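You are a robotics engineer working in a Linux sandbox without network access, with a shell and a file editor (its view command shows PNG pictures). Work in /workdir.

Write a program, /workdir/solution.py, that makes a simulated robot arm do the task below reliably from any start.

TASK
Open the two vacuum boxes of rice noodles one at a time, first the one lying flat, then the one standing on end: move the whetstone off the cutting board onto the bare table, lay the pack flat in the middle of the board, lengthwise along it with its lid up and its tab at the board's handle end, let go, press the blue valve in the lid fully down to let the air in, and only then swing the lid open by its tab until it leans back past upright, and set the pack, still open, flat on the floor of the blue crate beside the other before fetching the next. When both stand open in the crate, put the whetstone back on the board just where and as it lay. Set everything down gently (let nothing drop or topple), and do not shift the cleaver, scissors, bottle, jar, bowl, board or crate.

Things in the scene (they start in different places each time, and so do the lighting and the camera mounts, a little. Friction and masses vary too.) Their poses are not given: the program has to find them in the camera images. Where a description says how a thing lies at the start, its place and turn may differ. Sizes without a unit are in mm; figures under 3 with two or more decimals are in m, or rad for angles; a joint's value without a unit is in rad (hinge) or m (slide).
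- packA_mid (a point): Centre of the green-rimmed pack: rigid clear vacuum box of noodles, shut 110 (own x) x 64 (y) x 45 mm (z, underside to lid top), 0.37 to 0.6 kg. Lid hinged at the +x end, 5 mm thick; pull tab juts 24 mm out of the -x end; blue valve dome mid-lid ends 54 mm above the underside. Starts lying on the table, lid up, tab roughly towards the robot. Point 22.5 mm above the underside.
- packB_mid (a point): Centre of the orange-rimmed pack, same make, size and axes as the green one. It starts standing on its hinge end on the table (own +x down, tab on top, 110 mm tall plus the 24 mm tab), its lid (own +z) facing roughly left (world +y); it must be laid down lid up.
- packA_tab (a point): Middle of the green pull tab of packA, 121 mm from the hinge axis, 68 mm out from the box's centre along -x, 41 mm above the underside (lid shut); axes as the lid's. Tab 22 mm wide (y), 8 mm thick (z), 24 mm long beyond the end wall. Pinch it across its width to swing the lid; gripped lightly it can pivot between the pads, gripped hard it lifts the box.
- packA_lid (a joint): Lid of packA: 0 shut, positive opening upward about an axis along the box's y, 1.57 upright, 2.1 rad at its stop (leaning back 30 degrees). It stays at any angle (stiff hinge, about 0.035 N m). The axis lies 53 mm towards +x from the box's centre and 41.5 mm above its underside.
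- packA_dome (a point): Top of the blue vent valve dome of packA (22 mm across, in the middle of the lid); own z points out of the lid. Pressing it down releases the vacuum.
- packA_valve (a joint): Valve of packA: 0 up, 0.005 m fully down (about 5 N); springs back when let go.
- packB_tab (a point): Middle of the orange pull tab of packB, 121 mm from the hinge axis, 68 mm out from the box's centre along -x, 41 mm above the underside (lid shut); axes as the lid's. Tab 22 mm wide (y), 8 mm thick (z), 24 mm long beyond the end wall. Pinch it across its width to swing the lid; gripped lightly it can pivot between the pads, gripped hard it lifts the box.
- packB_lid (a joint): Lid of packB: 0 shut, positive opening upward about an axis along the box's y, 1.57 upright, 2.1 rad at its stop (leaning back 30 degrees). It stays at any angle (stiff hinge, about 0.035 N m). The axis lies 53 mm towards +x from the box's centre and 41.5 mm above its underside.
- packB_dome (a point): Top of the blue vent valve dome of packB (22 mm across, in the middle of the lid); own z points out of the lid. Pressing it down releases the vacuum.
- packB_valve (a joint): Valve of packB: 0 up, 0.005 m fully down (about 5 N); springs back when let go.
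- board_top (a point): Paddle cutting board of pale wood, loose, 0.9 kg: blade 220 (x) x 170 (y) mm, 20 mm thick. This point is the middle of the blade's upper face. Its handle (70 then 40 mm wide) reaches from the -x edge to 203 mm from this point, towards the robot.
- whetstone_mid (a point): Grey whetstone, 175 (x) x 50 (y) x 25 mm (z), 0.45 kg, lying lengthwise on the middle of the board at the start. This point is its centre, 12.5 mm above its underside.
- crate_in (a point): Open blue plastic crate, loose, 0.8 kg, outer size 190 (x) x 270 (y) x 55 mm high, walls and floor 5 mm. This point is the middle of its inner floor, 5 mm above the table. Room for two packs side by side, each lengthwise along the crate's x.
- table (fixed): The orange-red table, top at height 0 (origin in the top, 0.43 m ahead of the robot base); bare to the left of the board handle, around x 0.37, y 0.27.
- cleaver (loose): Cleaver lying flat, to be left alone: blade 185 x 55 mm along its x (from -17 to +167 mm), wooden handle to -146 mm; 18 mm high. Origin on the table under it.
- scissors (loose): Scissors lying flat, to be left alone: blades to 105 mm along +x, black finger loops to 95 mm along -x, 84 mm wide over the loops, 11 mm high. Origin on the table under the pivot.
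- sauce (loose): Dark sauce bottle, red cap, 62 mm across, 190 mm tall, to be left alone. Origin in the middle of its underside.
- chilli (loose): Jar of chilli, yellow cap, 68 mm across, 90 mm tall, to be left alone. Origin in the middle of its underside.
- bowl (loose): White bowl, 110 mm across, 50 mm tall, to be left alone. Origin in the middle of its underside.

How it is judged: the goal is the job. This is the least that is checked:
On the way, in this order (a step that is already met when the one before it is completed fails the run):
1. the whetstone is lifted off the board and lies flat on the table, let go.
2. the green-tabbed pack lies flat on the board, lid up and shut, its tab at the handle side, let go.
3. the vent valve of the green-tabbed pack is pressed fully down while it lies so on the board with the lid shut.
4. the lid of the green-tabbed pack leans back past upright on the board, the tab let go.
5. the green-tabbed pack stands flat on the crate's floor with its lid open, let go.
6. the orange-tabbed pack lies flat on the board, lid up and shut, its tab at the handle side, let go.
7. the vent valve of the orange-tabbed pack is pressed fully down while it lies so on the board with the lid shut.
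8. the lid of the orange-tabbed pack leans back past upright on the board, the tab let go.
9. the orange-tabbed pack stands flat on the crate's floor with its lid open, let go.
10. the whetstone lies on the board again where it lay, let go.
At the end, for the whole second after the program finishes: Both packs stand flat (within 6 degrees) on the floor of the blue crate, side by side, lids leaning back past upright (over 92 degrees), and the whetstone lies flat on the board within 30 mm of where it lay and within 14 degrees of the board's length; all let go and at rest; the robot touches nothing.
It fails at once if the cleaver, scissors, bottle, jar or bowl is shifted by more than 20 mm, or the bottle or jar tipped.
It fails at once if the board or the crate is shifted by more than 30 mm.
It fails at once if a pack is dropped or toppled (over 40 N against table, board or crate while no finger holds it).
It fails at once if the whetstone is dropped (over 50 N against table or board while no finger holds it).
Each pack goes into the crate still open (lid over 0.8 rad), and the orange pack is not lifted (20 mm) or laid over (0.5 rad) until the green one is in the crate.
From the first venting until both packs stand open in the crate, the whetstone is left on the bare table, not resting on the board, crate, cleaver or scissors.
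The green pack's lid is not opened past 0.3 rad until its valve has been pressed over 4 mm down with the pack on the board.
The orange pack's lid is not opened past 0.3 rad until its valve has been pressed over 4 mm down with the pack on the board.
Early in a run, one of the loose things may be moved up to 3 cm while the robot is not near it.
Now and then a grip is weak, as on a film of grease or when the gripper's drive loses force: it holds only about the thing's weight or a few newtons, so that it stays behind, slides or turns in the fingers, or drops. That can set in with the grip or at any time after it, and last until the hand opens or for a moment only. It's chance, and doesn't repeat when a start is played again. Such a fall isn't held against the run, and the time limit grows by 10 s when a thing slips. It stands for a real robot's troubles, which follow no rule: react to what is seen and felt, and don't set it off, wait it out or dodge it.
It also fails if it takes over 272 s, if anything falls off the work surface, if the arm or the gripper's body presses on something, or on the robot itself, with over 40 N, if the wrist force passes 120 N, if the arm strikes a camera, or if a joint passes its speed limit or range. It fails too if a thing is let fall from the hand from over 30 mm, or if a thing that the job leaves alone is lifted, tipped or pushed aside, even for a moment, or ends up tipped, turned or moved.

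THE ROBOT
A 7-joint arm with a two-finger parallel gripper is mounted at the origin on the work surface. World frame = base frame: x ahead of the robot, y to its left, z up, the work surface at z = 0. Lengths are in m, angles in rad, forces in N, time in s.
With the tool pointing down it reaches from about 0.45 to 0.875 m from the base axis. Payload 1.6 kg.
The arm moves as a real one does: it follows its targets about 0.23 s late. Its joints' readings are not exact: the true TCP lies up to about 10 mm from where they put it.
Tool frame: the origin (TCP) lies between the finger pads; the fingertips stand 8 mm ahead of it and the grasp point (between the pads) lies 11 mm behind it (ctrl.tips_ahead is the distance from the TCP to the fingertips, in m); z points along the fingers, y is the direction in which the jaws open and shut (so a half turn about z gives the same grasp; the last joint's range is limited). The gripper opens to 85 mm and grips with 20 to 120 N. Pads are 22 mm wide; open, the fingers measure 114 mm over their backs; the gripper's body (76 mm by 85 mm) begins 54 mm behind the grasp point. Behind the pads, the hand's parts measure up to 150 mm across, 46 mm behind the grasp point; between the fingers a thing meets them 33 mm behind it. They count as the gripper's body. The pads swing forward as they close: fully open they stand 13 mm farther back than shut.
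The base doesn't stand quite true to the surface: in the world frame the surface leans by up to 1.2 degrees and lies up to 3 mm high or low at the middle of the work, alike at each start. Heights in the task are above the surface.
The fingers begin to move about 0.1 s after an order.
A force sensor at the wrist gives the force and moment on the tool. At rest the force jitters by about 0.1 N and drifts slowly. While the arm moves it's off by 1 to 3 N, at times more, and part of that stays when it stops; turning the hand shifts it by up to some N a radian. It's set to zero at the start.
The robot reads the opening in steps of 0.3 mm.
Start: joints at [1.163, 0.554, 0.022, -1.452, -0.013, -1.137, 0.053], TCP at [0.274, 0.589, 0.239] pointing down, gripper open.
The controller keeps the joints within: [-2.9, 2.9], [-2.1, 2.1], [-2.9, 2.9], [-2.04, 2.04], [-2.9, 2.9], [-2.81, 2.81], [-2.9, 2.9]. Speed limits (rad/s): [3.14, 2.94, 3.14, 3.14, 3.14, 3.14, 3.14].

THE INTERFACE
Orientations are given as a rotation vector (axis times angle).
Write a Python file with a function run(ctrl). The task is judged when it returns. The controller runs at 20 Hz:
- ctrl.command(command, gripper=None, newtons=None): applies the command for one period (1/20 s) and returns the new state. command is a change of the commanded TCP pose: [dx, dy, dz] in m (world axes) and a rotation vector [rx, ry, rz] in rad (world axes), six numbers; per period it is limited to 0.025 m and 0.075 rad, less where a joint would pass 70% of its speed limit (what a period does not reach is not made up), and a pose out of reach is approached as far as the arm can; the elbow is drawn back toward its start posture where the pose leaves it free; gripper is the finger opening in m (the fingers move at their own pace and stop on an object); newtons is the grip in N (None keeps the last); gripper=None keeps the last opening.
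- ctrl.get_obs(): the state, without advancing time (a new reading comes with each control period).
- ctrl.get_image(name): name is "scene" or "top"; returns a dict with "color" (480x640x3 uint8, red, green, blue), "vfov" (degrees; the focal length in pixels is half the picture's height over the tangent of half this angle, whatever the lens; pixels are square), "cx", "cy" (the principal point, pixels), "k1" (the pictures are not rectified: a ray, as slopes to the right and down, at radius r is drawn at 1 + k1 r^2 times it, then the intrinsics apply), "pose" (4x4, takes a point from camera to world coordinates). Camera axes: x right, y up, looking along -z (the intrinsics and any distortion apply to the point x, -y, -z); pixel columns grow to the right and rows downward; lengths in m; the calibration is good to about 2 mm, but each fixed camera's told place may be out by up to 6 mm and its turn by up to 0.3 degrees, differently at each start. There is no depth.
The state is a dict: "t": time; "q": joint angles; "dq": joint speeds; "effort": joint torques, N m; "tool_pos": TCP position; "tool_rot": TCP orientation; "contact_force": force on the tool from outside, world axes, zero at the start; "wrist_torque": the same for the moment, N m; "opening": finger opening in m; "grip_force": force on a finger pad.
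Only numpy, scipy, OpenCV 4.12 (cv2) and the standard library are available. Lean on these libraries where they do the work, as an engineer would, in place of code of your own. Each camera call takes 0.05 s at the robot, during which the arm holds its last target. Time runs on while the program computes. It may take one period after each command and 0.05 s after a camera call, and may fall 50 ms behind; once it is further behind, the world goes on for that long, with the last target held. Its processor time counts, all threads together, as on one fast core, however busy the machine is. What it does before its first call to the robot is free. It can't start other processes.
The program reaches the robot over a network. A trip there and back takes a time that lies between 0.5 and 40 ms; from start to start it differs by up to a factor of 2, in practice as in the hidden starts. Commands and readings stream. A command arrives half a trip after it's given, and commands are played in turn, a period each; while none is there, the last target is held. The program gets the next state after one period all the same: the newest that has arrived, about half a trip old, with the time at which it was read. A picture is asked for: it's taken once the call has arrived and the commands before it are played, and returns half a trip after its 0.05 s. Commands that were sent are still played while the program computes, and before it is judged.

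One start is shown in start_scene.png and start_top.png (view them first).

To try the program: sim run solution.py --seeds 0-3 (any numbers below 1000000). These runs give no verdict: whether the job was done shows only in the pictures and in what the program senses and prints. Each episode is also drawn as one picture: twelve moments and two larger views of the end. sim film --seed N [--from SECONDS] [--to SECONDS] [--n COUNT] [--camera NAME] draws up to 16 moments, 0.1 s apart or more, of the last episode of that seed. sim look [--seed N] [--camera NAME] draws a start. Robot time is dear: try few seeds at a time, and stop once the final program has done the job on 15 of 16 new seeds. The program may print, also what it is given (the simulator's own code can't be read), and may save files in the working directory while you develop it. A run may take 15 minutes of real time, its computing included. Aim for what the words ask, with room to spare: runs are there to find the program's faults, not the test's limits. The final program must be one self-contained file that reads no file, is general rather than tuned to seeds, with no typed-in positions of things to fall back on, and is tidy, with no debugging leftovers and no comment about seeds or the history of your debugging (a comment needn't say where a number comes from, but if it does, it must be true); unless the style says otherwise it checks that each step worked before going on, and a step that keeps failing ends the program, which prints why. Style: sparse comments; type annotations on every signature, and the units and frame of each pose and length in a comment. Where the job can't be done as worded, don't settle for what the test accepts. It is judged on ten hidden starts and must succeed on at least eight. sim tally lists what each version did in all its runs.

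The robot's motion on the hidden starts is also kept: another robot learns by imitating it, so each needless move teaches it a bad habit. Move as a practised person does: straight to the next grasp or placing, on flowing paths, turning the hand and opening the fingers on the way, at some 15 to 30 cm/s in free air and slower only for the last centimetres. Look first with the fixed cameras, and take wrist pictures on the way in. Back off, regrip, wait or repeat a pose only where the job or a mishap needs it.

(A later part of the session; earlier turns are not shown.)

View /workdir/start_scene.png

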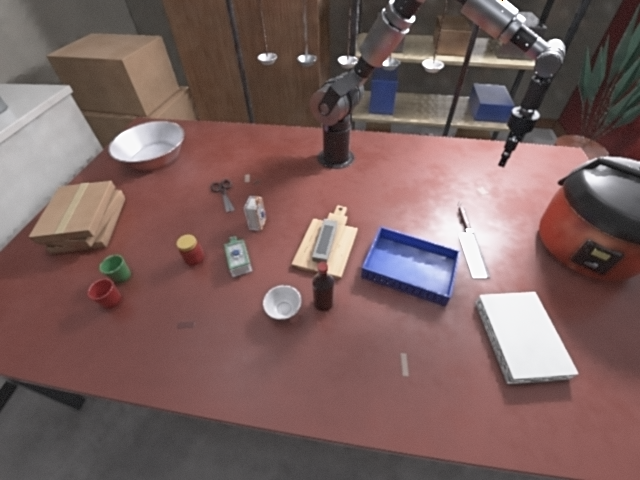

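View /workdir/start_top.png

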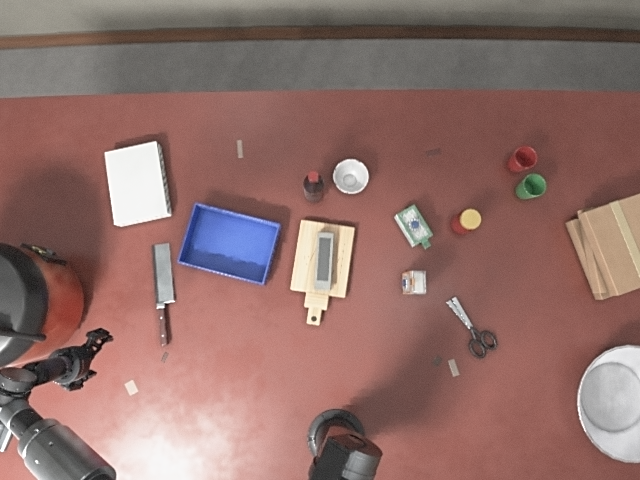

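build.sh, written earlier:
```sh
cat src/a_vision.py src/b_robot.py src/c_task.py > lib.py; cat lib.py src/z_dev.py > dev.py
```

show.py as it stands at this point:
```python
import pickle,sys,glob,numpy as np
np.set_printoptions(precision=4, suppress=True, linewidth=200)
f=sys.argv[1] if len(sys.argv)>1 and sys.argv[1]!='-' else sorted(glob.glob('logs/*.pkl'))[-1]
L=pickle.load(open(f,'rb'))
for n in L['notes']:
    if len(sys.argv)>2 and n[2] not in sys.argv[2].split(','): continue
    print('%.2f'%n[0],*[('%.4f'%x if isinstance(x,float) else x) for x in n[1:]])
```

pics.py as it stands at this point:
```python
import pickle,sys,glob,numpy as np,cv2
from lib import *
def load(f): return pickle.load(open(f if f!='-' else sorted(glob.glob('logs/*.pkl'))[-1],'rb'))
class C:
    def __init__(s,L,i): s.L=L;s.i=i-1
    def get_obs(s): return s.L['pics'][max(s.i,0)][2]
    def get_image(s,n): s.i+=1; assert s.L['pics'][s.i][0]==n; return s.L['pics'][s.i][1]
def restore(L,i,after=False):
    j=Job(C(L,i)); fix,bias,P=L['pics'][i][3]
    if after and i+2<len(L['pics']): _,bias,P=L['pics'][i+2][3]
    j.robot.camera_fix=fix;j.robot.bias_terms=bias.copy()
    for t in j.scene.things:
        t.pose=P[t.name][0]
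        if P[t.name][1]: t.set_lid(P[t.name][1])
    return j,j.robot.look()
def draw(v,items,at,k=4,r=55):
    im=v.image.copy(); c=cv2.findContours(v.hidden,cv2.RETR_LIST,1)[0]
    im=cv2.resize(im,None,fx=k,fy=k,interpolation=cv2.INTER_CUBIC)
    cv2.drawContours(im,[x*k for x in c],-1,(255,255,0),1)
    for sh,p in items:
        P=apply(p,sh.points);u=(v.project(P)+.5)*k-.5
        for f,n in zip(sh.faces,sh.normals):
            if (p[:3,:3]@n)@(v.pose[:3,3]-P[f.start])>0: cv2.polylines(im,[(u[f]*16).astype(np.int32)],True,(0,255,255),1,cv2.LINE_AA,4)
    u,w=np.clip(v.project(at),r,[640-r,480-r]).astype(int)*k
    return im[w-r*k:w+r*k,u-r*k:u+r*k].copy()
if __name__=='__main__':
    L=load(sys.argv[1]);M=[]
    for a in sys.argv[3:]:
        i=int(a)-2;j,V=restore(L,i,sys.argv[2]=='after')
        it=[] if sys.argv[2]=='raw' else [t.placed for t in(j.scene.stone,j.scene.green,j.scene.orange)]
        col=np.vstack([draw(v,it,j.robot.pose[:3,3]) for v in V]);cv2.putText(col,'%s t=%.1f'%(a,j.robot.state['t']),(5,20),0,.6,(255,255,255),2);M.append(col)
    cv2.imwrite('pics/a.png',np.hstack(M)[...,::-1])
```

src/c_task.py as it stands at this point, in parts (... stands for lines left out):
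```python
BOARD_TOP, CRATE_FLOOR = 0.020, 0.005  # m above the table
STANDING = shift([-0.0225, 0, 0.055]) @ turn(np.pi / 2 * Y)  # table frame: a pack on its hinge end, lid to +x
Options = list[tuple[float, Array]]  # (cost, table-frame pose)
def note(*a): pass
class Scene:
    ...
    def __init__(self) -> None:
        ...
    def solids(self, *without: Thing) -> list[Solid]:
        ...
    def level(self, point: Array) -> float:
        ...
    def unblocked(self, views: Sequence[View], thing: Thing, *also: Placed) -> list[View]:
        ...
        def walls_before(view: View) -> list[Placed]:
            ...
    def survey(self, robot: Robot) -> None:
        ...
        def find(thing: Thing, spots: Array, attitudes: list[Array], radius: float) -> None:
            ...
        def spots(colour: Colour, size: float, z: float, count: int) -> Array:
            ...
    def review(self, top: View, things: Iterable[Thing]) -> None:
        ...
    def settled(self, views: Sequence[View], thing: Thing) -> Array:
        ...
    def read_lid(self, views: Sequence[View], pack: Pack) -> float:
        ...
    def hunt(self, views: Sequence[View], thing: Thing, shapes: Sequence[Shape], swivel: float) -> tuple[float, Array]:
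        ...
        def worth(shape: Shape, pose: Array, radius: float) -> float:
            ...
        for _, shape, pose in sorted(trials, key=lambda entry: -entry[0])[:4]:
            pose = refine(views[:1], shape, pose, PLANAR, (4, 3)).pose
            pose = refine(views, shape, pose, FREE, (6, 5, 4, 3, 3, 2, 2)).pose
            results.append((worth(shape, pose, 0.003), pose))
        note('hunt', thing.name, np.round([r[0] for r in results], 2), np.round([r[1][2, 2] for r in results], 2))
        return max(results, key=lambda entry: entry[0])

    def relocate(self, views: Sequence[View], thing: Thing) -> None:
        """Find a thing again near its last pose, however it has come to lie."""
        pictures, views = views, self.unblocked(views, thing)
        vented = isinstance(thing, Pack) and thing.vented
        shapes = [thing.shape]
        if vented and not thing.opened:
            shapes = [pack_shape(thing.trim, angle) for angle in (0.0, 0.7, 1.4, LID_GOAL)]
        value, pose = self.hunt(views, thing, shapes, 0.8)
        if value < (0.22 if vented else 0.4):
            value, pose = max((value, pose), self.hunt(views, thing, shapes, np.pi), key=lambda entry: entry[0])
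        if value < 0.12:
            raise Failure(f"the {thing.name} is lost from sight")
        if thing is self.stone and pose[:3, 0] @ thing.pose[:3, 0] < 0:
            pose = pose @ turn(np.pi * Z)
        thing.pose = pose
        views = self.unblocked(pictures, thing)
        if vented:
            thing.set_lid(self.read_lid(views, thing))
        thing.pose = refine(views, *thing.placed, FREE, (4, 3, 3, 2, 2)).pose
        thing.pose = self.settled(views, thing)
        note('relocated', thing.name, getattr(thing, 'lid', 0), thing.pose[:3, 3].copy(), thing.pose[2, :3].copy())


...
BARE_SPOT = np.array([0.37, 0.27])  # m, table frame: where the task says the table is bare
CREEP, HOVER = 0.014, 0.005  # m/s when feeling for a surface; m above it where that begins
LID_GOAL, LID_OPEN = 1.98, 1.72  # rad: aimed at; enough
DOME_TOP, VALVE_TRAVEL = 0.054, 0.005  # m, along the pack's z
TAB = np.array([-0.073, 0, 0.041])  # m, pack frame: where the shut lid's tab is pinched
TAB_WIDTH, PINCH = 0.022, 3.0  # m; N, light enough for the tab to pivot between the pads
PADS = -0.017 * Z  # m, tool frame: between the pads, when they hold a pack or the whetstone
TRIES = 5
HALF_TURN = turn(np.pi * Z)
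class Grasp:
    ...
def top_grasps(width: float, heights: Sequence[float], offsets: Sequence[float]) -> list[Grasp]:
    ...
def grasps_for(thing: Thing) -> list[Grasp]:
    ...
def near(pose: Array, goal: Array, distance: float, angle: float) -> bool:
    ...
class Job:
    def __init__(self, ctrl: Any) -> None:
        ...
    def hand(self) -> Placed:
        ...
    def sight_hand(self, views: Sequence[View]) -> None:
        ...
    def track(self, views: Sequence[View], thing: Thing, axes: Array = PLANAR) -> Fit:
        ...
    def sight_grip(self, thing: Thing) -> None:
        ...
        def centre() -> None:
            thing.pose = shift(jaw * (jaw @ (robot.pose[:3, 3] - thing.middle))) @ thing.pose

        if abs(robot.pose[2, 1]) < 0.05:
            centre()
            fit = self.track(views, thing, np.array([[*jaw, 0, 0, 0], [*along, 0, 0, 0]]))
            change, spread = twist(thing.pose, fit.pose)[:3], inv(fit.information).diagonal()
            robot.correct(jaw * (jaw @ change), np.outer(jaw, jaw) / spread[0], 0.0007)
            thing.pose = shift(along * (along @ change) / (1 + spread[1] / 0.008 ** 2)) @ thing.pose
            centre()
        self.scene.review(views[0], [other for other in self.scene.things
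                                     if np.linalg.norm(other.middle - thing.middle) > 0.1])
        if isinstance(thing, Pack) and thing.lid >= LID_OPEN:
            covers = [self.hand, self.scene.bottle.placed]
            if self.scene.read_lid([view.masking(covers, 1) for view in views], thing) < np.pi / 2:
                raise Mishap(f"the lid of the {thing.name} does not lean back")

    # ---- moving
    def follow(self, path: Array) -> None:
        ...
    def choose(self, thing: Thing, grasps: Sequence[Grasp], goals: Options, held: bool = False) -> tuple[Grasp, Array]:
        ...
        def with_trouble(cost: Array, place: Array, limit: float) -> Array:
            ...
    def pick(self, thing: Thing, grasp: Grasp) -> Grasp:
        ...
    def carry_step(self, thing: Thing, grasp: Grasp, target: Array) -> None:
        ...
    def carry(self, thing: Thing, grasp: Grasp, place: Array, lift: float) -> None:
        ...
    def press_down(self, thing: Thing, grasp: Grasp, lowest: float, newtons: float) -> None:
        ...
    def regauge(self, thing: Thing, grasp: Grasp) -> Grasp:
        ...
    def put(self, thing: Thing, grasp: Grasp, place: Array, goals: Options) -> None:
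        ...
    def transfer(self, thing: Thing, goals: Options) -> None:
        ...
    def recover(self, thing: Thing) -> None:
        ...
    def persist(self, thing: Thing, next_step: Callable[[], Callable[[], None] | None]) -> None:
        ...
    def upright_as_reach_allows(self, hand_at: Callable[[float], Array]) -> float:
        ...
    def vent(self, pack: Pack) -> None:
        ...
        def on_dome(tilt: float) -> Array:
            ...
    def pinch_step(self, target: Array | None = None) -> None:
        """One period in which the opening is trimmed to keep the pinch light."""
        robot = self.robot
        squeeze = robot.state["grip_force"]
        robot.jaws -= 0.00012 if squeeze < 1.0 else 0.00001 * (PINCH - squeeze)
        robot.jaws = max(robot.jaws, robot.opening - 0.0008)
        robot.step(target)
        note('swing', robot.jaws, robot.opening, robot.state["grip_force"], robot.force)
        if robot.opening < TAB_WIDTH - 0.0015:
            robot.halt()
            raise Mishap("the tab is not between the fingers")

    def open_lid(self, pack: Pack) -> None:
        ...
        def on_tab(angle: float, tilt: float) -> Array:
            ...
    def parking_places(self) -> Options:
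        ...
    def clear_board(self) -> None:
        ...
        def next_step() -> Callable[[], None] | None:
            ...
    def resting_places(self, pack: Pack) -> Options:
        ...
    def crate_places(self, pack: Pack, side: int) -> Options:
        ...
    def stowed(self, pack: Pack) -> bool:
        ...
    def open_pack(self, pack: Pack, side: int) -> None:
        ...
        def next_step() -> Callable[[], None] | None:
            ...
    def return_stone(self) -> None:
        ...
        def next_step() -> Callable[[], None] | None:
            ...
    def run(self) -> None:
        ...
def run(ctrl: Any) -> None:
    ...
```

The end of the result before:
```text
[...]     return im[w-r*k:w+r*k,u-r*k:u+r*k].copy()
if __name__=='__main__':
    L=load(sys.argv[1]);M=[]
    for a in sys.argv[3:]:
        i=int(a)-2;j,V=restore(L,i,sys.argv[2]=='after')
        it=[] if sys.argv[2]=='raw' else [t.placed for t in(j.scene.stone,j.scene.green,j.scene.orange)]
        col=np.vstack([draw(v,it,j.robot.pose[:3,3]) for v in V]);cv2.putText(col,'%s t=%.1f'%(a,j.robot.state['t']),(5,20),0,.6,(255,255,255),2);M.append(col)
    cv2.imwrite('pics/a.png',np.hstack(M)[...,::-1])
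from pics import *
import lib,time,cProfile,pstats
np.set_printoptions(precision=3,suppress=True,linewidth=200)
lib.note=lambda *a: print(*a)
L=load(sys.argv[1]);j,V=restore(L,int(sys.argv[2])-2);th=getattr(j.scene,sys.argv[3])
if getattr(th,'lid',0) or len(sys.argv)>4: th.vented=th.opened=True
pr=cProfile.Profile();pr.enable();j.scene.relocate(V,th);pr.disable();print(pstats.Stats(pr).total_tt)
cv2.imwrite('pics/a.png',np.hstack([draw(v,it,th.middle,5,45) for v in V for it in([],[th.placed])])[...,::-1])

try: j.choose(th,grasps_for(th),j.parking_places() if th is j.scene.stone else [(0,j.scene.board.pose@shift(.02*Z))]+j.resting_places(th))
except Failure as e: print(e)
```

```bash
cd /workdir && cat show.py src/z_dev.py; cat > sw.py <<'EOF'
import pickle,glob,sys,numpy as np,cv2
W=np.full((1100,1400,3),255,np.uint8);k=0
for f in sorted(glob.glob('logs/*.pkl'))[-int(sys.argv[1]):]:
    L=pickle.load(open(f,'rb'));S=[n for n in L['notes'] if n[2]=='swing']
    G=[];t=-9
    for n in S:
        if n[0]-t>1: G.append([])
        t=n[0];G[-1].append([n[3],n[4],n[5],*n[6]])
    for g in G:
        g=np.array(g);x0,y0=(k%5)*280,(k//5)*150+100;k+=1
        if k>35: break
        for v,c in((0*g[:,0],(200,200,200)),(g[:,2],(0,0,0)),(g[:,3],(0,0,255)),(g[:,4],(0,180,0)),(g[:,5],(255,0,0)),((g[:,0]-.0219)*1e4,(255,0,255))):
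            cv2.polylines(W,[np.c_[x0+4*np.arange(len(g)),y0-12*v].astype(np.int32)],False,c,1,cv2.LINE_AA)
        cv2.putText(W,f[-9:-4],(x0+150,y0-80),0,.5,(0,0,0))
cv2.imwrite('pics/a.png',W)
EOF
python3 sw.py 18; cp pics/a.png pics/b.png; python3 pics.py logs/1799232239_17892.pkl after 14 27 29
```

View /workdir/pics/b.png

View /workdir/pics/a.png

```text
import pickle,sys,glob,numpy as np
np.set_printoptions(precision=4, suppress=True, linewidth=200)
f=sys.argv[1] if len(sys.argv)>1 and sys.argv[1]!='-' else sorted(glob.glob('logs/*.pkl'))[-1]
L=pickle.load(open(f,'rb'))
for n in L['notes']:
    if len(sys.argv)>2 and n[2] not in sys.argv[2].split(','): continue
    print('%.2f'%n[0],*[('%.4f'%x if isinstance(x,float) else x) for x in n[1:]])

import pickle as _pk, os as _os, traceback as _tb, time as _time
np.set_printoptions(precision=4, suppress=True, linewidth=200)
_LOG = dict(steps=[], pics=[], notes=[])
_run = run
class _Spy:
    def __init__(s, c): s.c = c; s.t = 0
    def get_obs(s): return s.c.get_obs()
    def command(s, *a):
        o = s.c.command(*a); s.t = o['t']; _LOG['steps'].append((a, o)); return o
    def get_image(s, n):
        d = s.c.get_image(n); _LOG['pics'].append((n, d, s.c.get_obs(), None if not _J else (dict(_J[0].robot.camera_fix), _J[0].robot.bias_terms.copy(), {t.name: (t.pose.copy(), getattr(t, 'lid', 0)) for t in _J[0].scene.things}))); return d
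_J = []
_sv = Job.run
def _jrun(self): _J.append(self); _sv(self)
Job.run = _jrun
def run(ctrl):
    global note
    spy = _Spy(ctrl)
    name = '/workdir/logs/%d_%d.pkl' % (_time.time(), _os.getpid())
    def note(*a):
        _LOG['notes'].append((spy.t, len(_LOG['pics'])) + a)
        if a[0] == 'choose' and any(n[2] == 'mishap' for n in _LOG['notes'][-12:]): _pk.dump(_LOG, open(name, 'wb'))
    try: _run(spy)
    except Exception: print(_tb.format_exc())
    print('log', name, 't', spy.t); _pk.dump(_LOG, open(name, 'wb'))
```

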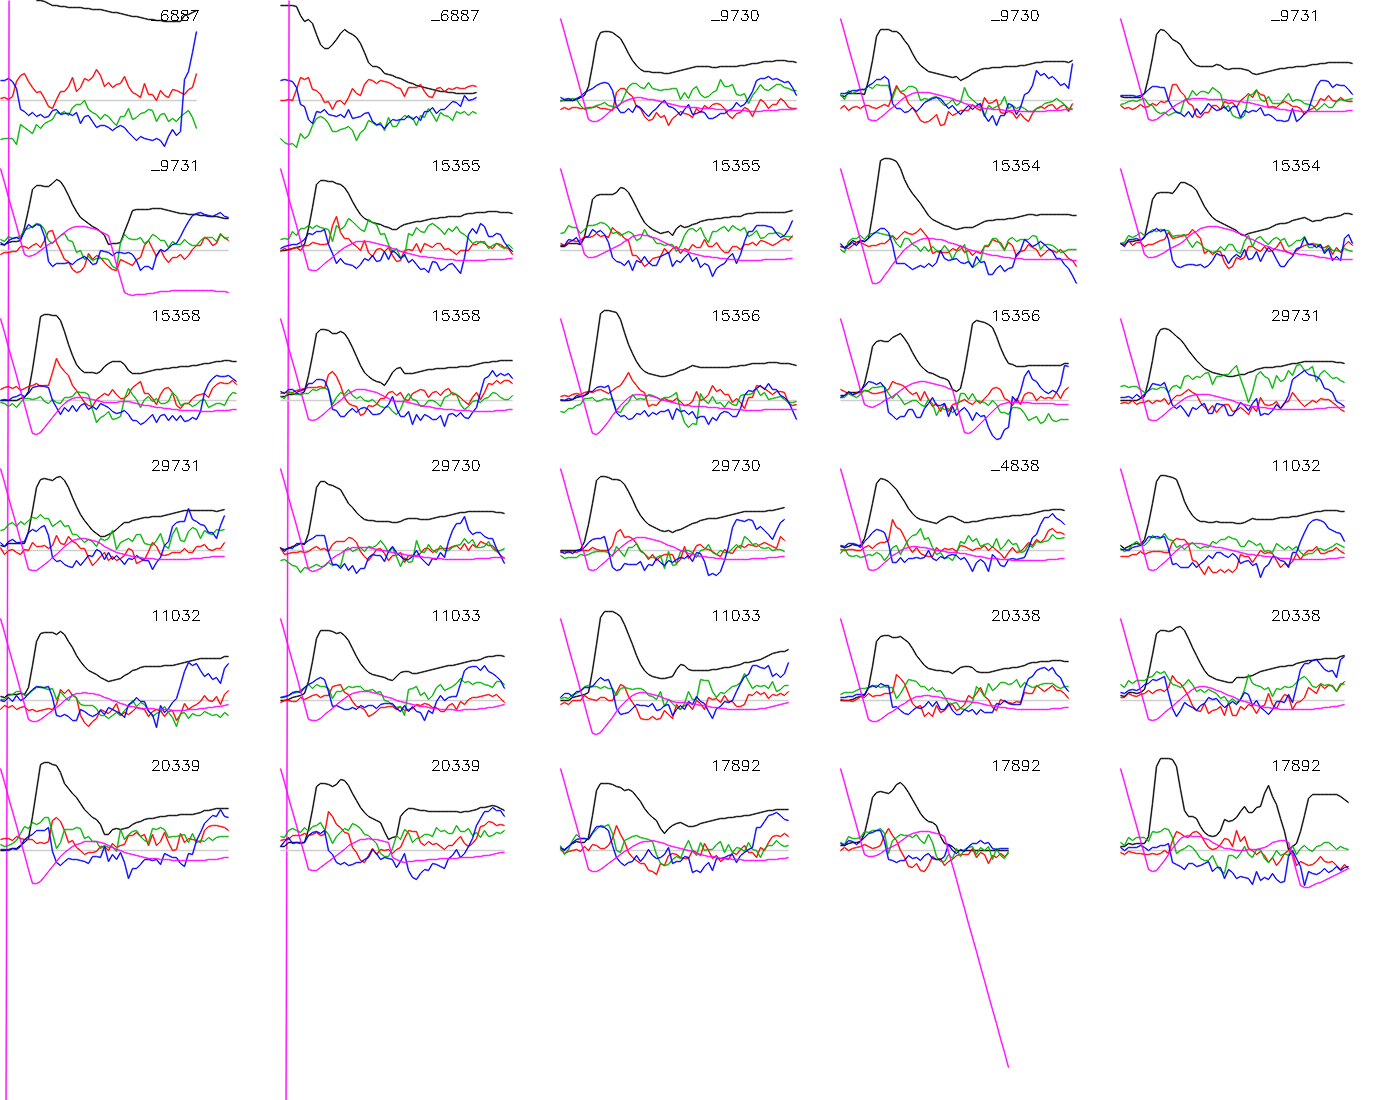

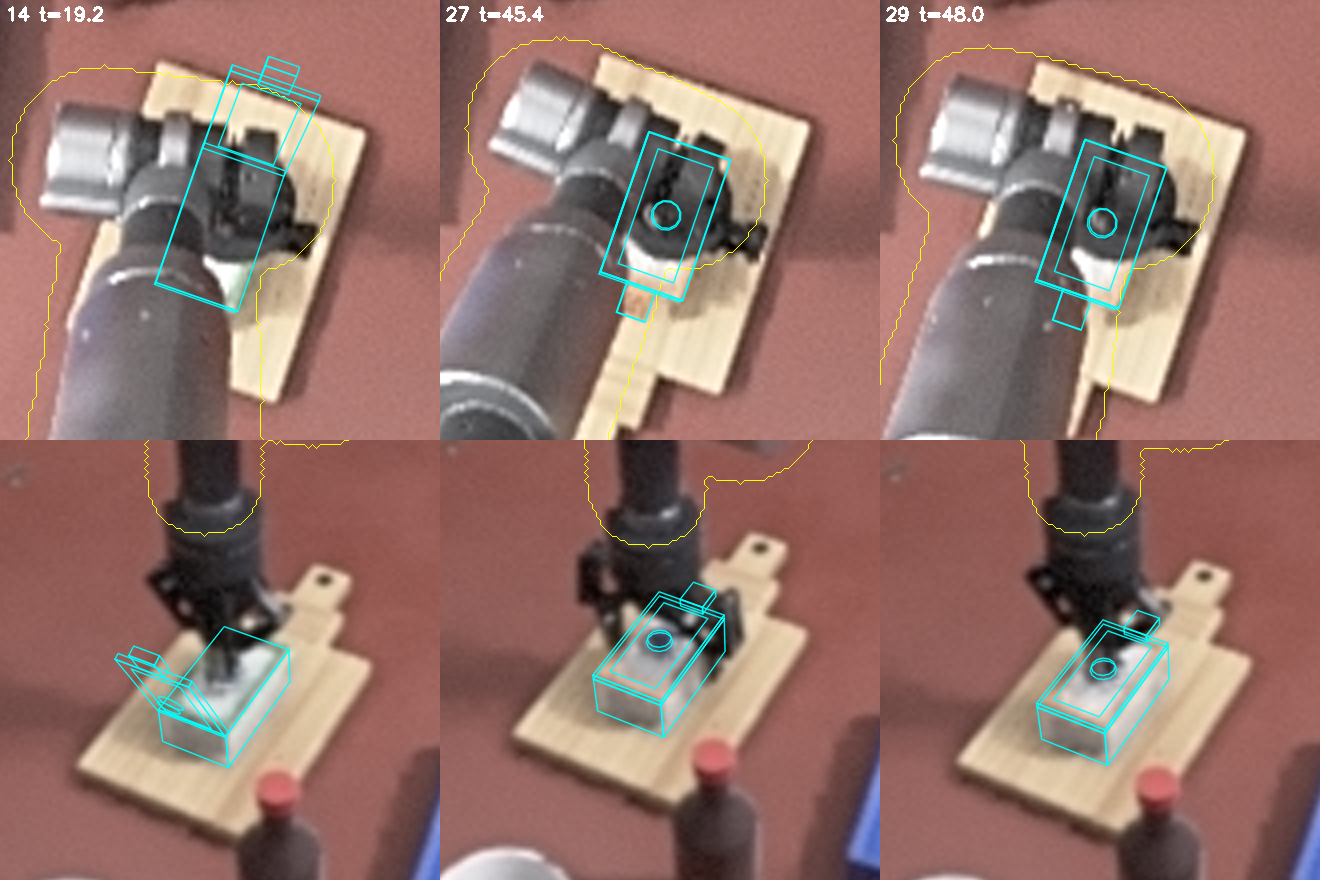

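```bash
cd /workdir && cat > t8.py <<'EOF'
from pics import *
import lib,time
np.set_printoptions(precision=3,suppress=True,linewidth=200)
lib.note=lambda *a: print(*a)
L=load(sys.argv[1]);R=[]
for a in sys.argv[2:]:
    j,V=restore(L,int(a)-2);th=j.scene.orange;th.vented=True
    th.pose=j.scene.board.pose@shift([0.003,0,.02])
    t=time.process_time();j.scene.relocate(V,th);print('time',time.process_time()-t,'\n')
    R.append(np.hstack([draw(v,it,th.middle,5,33) for v in V for it in([],[th.placed])]))
cv2.imwrite('pics/a.png',np.vstack(R)[...,::-1])
EOF
python3 - <<'EOF'
f='src/c_task.py';s=open(f).read()
a="""            shapes = [pack_shape(thing.trim, angle) for angle in (0.0, 0.7, 1.4, LID_GOAL)]
"""
b="""            thing.set_lid(self.read_lid(views, thing))
            others = [pack_shape(thing.trim, angle) for angle in (0.0, 0.7, 1.4, LID_GOAL)]
            shapes = [thing.shape] + others
"""
assert a in s
open(f,'w').write(s.replace(a,b))
EOF
sh build.sh; OMP_NUM_THREADS=1 python3 t8.py logs/1799232239_17892.pkl 33 40 47 54
```

View /workdir/pics/a.png

```text
lid orange pack 0.44999999999999996 [0.56 0.53 0.63 0.67 0.69 0.68 0.62 0.46 0.31 0.25 0.29 0.31 0.23 0.25 0.12 0.04]
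hunt orange pack [0.   0.69 0.68 0.67 0.6 ] [1.   0.84 0.99 1.   0.85]
lid orange pack 0.0 [ 0.35  0.7   0.65  0.5   0.32  0.27  0.29  0.34  0.25  0.27  0.17  0.06 -0.   -0.    0.01  0.01]
settled 0.8131757892198698 True 0.5275335162878036 0.6928210556507111
relocated orange pack 0.0 [ 0.521 -0.014  0.054] [-0.582  0.006  0.813]
time 3.077462139 

lid orange pack 0.44999999999999996 [0.62 0.59 0.66 0.72 0.76 0.73 0.61 0.49 0.31 0.25 0.21 0.32 0.28 0.26 0.11 0.  ]
hunt orange pack [0.   0.83 0.84 0.83 0.76] [1.   1.   0.89 0.94 0.84]
lid orange pack 0.0 [ 0.4   0.85  0.78  0.62  0.37  0.29  0.24  0.32  0.31  0.24  0.12 -0.03 -0.01 -0.05 -0.04 -0.02]
settled 0.8833145580595592 True 0.6721503138542175 0.8459325730800629
relocated orange pack 0.0 [ 0.535 -0.018  0.047] [-0.468  0.021  0.883]
time 2.9521588219999995 

lid orange pack 0.3 [ 0.71  0.68  0.74  0.8   0.71  0.56  0.42  0.28  0.21  0.21  0.2   0.32  0.28  0.25  0.11 -0.  ]
hunt orange pack [0.   0.81 0.81 0.8  0.82] [1.   1.   0.96 0.94 1.  ]
lid orange pack 0.3 [ 0.85  0.8   0.84  0.82  0.74  0.58  0.37  0.29  0.26  0.25  0.34  0.31  0.27  0.13 -0.01 -0.01]
settled 0.9988461649596035 True 0.8302732110023499 0.8219996094703674
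relocated orange pack 0.3 [ 0.547 -0.023  0.02 ] [-0.  0.  1.]
time 2.7863491939999996 

lid orange pack 0.0 [0.82 0.79 0.82 0.8  0.69 0.49 0.3  0.17 0.17 0.17 0.24 0.33 0.23 0.25 0.11 0.02]
hunt orange pack [0.   0.83 0.83 0.81 0.81] [1.   0.98 0.98 0.97 0.97]
lid orange pack 0.0 [ 0.85  0.82  0.75  0.63  0.41  0.24  0.19  0.19  0.22  0.32  0.29  0.26  0.2   0.03 -0.   -0.03]
settled 0.9727824378435007 True 0.7890399992465973 0.8157896995544434
relocated orange pack 0.0 [ 0.543 -0.021  0.02 ] [-0.  0.  1.]
time 2.778198847999999
```

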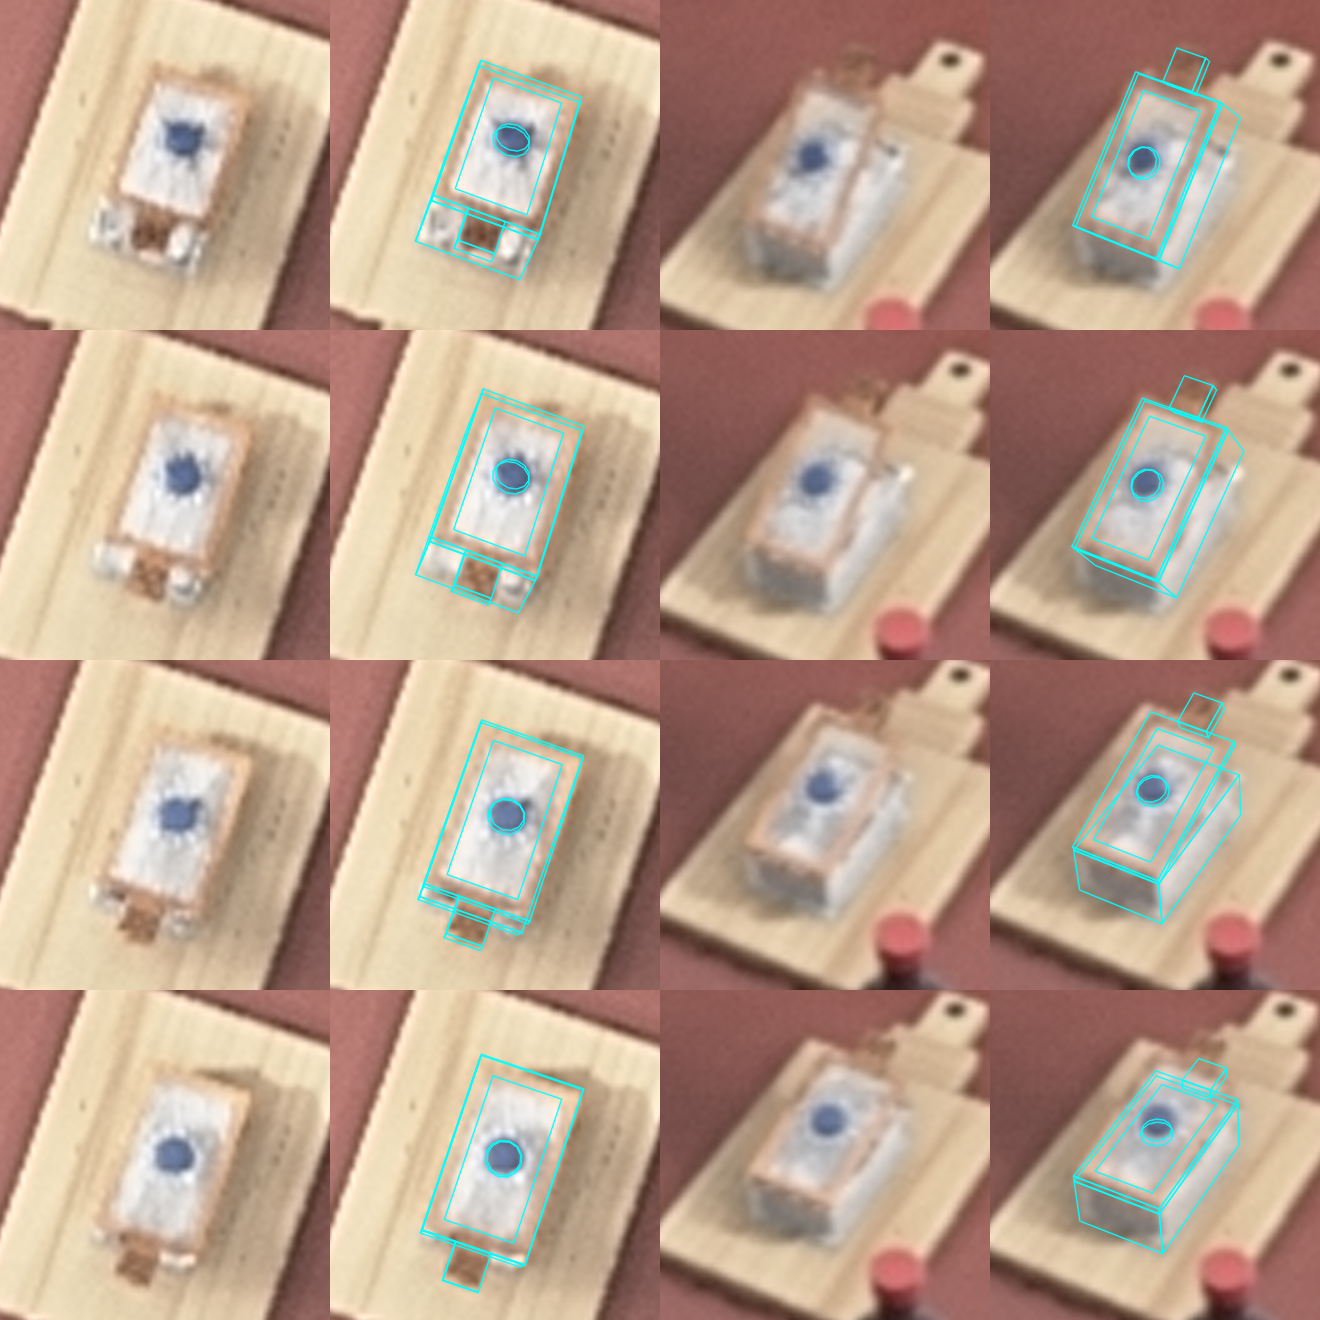

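```bash
cd /workdir && python3 - <<'EOF'
f='src/c_task.py';s=open(f).read()
a=s[s.index("        vented = isinstance(thing, Pack) and thing.vented\n"):s.index("        if value < 0.12:")]
b="""        vented = isinstance(thing, Pack) and thing.vented
        as_it_stood = self.fit_lid(views, thing) if vented and not thing.opened else 0.0
        value, pose = self.hunt(views, thing, 0.8)
        if as_it_stood > max(0.15, 0.8 * value):  # a raised lid can pass for a leaning pack
            return
        if value < (0.22 if vented else 0.4):
            value, pose = max((value, pose), self.hunt(views, thing, np.pi), key=lambda entry: entry[0])
"""
s=s.replace(a,b)
a=s[s.index("    def hunt("):s.index("    def relocate(")]
b='''    def fit_lid(self, views: Sequence[View], pack: Pack) -> float:
        """Fit the lid angle and pose of a pack that may only have slid a little. Returns the score."""
        for _ in range(2):
            pack.set_lid(self.read_lid(views, pack))
            pack.pose = refine(views, *pack.placed).pose
        angles = np.unique(np.clip(pack.lid + np.arange(-0.2, 0.21, 0.05), 0, 2.1))
        fits = {angle: refine(views, pack_shape(pack.trim, angle), pack.pose, PLANAR, (3, 2, 2)) for angle in angles}
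        note('fit_lid', angles, np.array([f.misfit for f in fits.values()]))
        pack.set_lid(min(fits, key=lambda angle: fits[angle].misfit))
        pack.pose = fits[pack.lid].pose
        return score(views, *pack.placed)

    def hunt(self, views: Sequence[View], thing: Thing, swivel: float) -> tuple[float, Array]:
        """The best score and pose for a fallen thing that has turned about the vertical by at most swivel."""
        shape, last = thing.placed
        leans = [0 * X, 0.45 * X, -0.45 * X, 0.45 * Y, -0.45 * Y]
        if isinstance(thing, Pack):
            leans += [1.0 * Y, np.pi / 2 * Y, np.pi * Y, np.pi / 2 * X, -np.pi / 2 * X]
        bearing = turn(np.arctan2(-last[0, 1], last[1, 1]) * Z)

        def worth(pose: Array, radius: float) -> float:
            return score(views, shape, pose, radius) - 0.03 * np.linalg.norm(twist(last, pose)[3:])

        trials = []
        for lean in leans:
            attitude = bearing @ turn(lean) @ shift(-thing.parts[0].pose[:3, 3])
            height = self.level(thing.middle) - apply(attitude, thing.parts[0].edges())[:, 2].min()
            poses = [shift([*thing.middle[:2], height]) @ h @ attitude
                     for h in headings(round(8 * swivel) | 1, 2 * swivel)]
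            best = sorted(search(views[0], shape, poses, 0.11), key=lambda entry: -entry[0])[:2]
            trials += [(worth(pose, 0.02), pose) for _, pose in best]
        results = [(0.0, last)]
        for _, pose in sorted(trials, key=lambda entry: -entry[0])[:4]:
            pose = refine(views[:1], shape, pose, PLANAR, (4, 3)).pose
            pose = refine(views, shape, pose, FREE, (6, 5, 4, 3, 3, 2, 2)).pose
            results.append((worth(pose, 0.003), pose))
        note('hunt', thing.name, np.round([r[0] for r in results], 2), np.round([r[1][2, 2] for r in results], 2))
        return max(results, key=lambda entry: entry[0])

'''
s=s.replace(a,b)
a="""        robot.jaws -= 0.00012 if squeeze < 1.0 else 0.00001 * (PINCH - squeeze)
"""
b="""        gain = 0.000015 if squeeze < PINCH else 0.000004  # m/N: slow to ease off, because the fingers lag
        robot.jaws -= 0.00012 if squeeze < 1.0 else gain * (PINCH - squeeze)
"""
assert a in s
s=s.replace(a,b)
open(f,'w').write(s)
EOF
sh build.sh; OMP_NUM_THREADS=1 python3 t8.py logs/1799232239_17892.pkl 33 40 47 54
```

View /workdir/pics/a.png

```text
lid orange pack 0.44999999999999996 [0.56 0.53 0.63 0.67 0.69 0.68 0.62 0.46 0.31 0.25 0.29 0.31 0.23 0.25 0.12 0.04]
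lid orange pack 0.44999999999999996 [0.72 0.55 0.63 0.67 0.69 0.68 0.59 0.4  0.3  0.26 0.31 0.31 0.22 0.25 0.07 0.04]
fit_lid [0.25 0.3  0.35 0.4  0.45 0.5  0.55 0.6  0.65] [0.18  0.172 0.164 0.149 0.136 0.121 0.112 0.113 0.122]
hunt orange pack [0.   0.69 0.58 0.55 0.59] [1.   1.   1.   0.83 0.97]
time 1.416537251 

lid orange pack 0.44999999999999996 [0.62 0.59 0.66 0.72 0.76 0.73 0.61 0.49 0.31 0.25 0.21 0.32 0.28 0.26 0.11 0.  ]
lid orange pack 0.44999999999999996 [ 0.87  0.69  0.81  0.86  0.84  0.78  0.62  0.39  0.3   0.24  0.31  0.31  0.24  0.14 -0.03 -0.01]
fit_lid [0.25 0.3  0.35 0.4  0.45 0.5  0.55 0.6  0.65] [0.15  0.139 0.123 0.109 0.103 0.104 0.115 0.132 0.157]
hunt orange pack [0.   0.83 0.83 0.74 0.66] [1.   1.   1.   0.89 0.84]
time 1.3614034870000002 

lid orange pack 0.3 [ 0.71  0.68  0.74  0.8   0.71  0.56  0.42  0.28  0.21  0.21  0.2   0.32  0.28  0.25  0.11 -0.  ]
lid orange pack 0.3 [ 0.86  0.76  0.83  0.83  0.75  0.6   0.42  0.29  0.26  0.23  0.32  0.33  0.25  0.17 -0.02 -0.01]
fit_lid [0.1  0.15 0.2  0.25 0.3  0.35 0.4  0.45 0.5 ] [0.118 0.108 0.099 0.095 0.092 0.095 0.104 0.116 0.135]
hunt orange pack [0.   0.81 0.82 0.67 0.64] [1.   1.   1.   0.83 0.83]
time 1.3448307040000005 

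lid orange pack 0.0 [0.82 0.79 0.82 0.8  0.69 0.49 0.3  0.17 0.17 0.17 0.24 0.33 0.23 0.25 0.11 0.02]
lid orange pack 0.15 [0.82 0.79 0.83 0.79 0.69 0.48 0.27 0.21 0.2  0.2  0.32 0.33 0.25 0.24 0.04 0.02]
fit_lid [0.   0.05 0.1  0.15 0.2  0.25 0.3  0.35] [0.108 0.099 0.092 0.085 0.081 0.085 0.097 0.11 ]
hunt orange pack [0.   0.81 0.81 0.7  0.69] [1.   1.   1.   0.9  0.93]
time 1.2835275999999993
```

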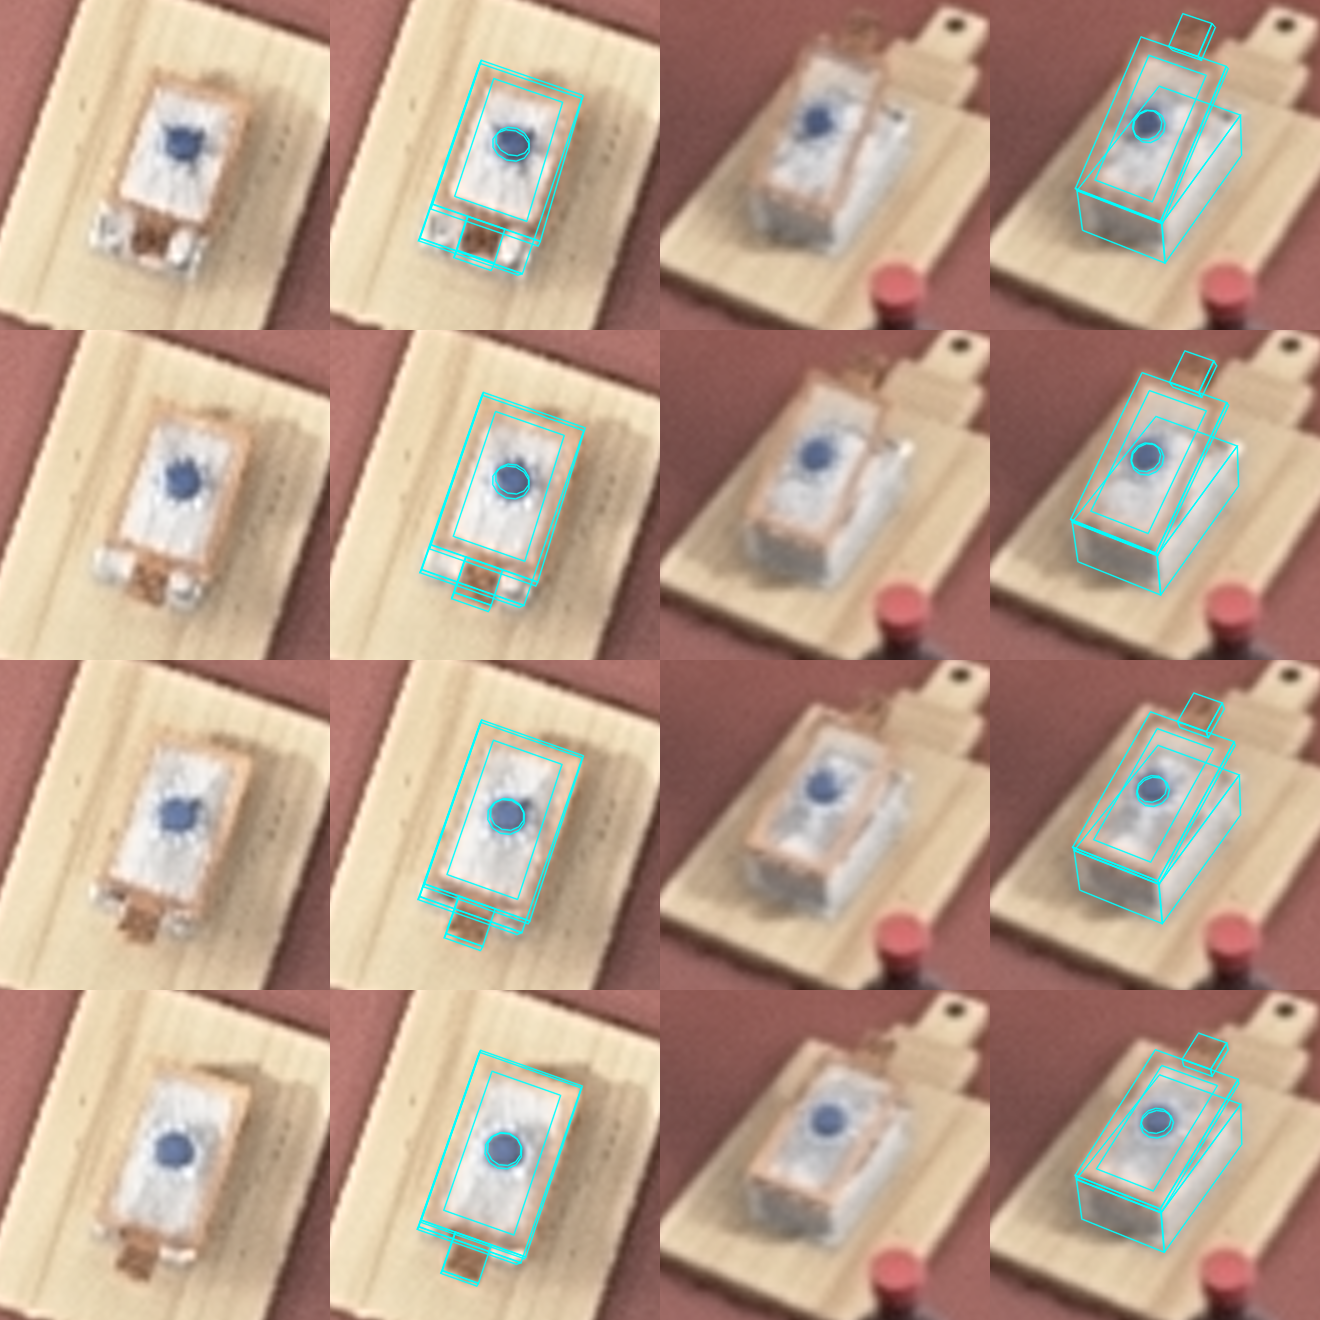

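```bash
cd /workdir && python3 - <<'EOF'
f='src/c_task.py';s=open(f).read()
def sub(a,b):
    global s
    assert s.count(a)==1,a
    s=s.replace(a,b)
sub("""        as_it_stood = self.fit_lid(views, thing) if vented and not thing.opened else 0.0
""","""        being_opened = vented and not thing.opened and abs(thing.pose[2, 3] - BOARD_TOP) < 0.002
        as_it_stood = self.fit_lid(views, thing) if being_opened else 0.0
""")
sub("""< np.pi / 2:
                raise Mishap(f"the lid""","""< np.pi / 2:
                if self.scene.level(thing.middle) == BOARD_TOP:
                    thing.opened = False
                raise Mishap(f"the lid""")
open(f,'w').write(s)
EOF
sh build.sh; cat > src/x_tab.py <<'EOF'

_ps = Job.pinch_step; _n = [0]
def _pinch(self, target=None):
    if target is not None: _n[0] += 1
    if 27 <= _n[0] <= 33 and target is not None:
        keep = self.robot.jaws; self.robot.jaws = 0.027; self.robot.step(target); self.robot.jaws = keep
    else: _ps(self, target)
Job.pinch_step = _pinch
EOF
cat lib.py src/x_tab.py src/z_dev.py > inj.py; sim run inj.py --seeds 104; python3 show.py - lid,fit_lid,hunt,mishap,choose,relocated | cut -c1-220; python3 sw.py 2
```

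View /workdir/pics/a.png

```text
seed 104: ran (88.43 s, 5.75 s of it while the program computed)
  peaks (forces smoothed over 0.04 s; joint_speed as a share of its limit): {'wrist_N': 29.98, 'joint_speed': 0.45}
  printed:
    Looking again: the hand bumped into something.
    Looking again: the fingers did not close on the green pack.
    Looking again: the fingers did not close on the green pack.
    log /workdir/logs/1799232553_21436.pkl t 87.0333
seed 104 drawn, picture: /workdir/pics/film_46_104.png
1 run
0.00 2 choose whetstone 0.1603 0.0960 0.1600 [0.37 0.29 0.  ] -0.3000 [-0.0022 -0.      0.0157] 0.0850
9.03 7 choose green pack 0.1755 0.0000 -0.0000 [ 0.534  -0.0193  0.02  ] -0.3299 [ 0.     -0.      0.0149] 0.0850
23.92 14 choose green pack 0.1021 0.0000 -0.0000 [0.6529 0.3497 0.005 ] -0.1747 [ 0.     -0.      0.0149] 0.0850
25.22 14 mishap the hand bumped into something
27.77 18 hunt green pack [0.   0.45 0.46 0.4  0.31] [1.   1.   1.   0.96 0.9 ]
27.77 18 lid green pack 1.9800 [ 0.49  0.19  0.09  0.03 -0.01 -0.02 -0.03 -0.03  0.03  0.15  0.12  0.14  0.28  0.41  0.47  0.43]
27.77 18 relocated green pack 1.9800 [ 0.4802 -0.0184  0.02  ] [-0. -0.  1.]
27.77 18 choose green pack 0.1451 0.0480 0.0800 [0.6529 0.3497 0.005 ] -0.1747 [-0.0014 -0.      0.0158] 0.0850
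31.77 19 mishap the fingers did not close on the green pack
34.73 23 hunt green pack [0.   0.49 0.49 0.39 0.41] [ 1.    1.    1.   -1.    0.94]
34.73 23 lid green pack 1.9800 [ 0.53  0.26  0.13  0.07  0.03  0.01 -0.02  0.    0.04  0.08  0.08  0.15  0.33  0.48  0.5   0.47]
34.73 23 relocated green pack 1.9800 [ 0.4872 -0.0295  0.02  ] [0. 0. 1.]
34.73 23 choose green pack 0.2230 0.0480 0.0800 [0.6529 0.3497 0.005 ] -0.1747 [-0.0014 -0.      0.0158] 0.0850
38.83 24 mishap the fingers did not close on the green pack
41.77 28 hunt green pack [0.   0.55 0.55 0.43 0.38] [ 1.   1.   1.  -1.   0.9]
41.77 28 lid green pack 1.9800 [ 0.58  0.3   0.18  0.06  0.02 -0.   -0.01  0.01  0.06  0.06  0.14  0.15  0.34  0.52  0.56  0.49]
41.77 28 relocated green pack 1.9800 [ 0.5002 -0.0352  0.02  ] [-0. -0.  1.]
41.77 28 choose green pack 0.1805 0.0000 -0.0000 [0.6529 0.3497 0.005 ] -0.1747 [ 0.     -0.      0.0149] 0.0850
45.81 31 lid green pack 1.9800 [0.35 0.17 0.16 0.15 0.14 0.13 0.13 0.13 0.13 0.13 0.14 0.15 0.19 0.32 0.34 0.26]
50.41 33 lid green pack 1.6500 [ 0.1   0.19  0.19  0.18  0.17  0.17  0.17  0.18  0.19  0.2   0.19  0.2   0.25  0.2   0.1  -0.02]
50.41 33 choose orange pack 1.6426 0.0000 -0.8000 [ 0.534  -0.0193  0.02  ] 1.1701 [-0.0238 -0.      0.0171] 0.0850
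59.39 38 choose orange pack 0.6000 0.0000 -0.0000 [ 0.534  -0.0193  0.02  ] -0.3299 [ 0.     -0.      0.0149] 0.0850
72.51 44 choose orange pack 0.2401 0.0000 -0.0000 [0.6348 0.2473 0.005 ] -0.1747 [ 0.     -0.      0.0149] 0.0850
74.81 46 lid orange pack 1.9800 [0.32 0.05 0.04 0.04 0.04 0.04 0.04 0.04 0.05 0.05 0.05 0.05 0.05 0.16 0.29 0.13]
78.70 48 lid orange pack 1.9800 [0.33 0.07 0.06 0.06 0.06 0.07 0.07 0.08 0.07 0.08 0.08 0.09 0.07 0.16 0.31 0.2 ]
78.70 48 choose whetstone 0.1154 0.0960 0.1600 [ 0.5326 -0.012   0.02  ] -0.3485 [-0.0022 -0.      0.0157] 0.0850
```

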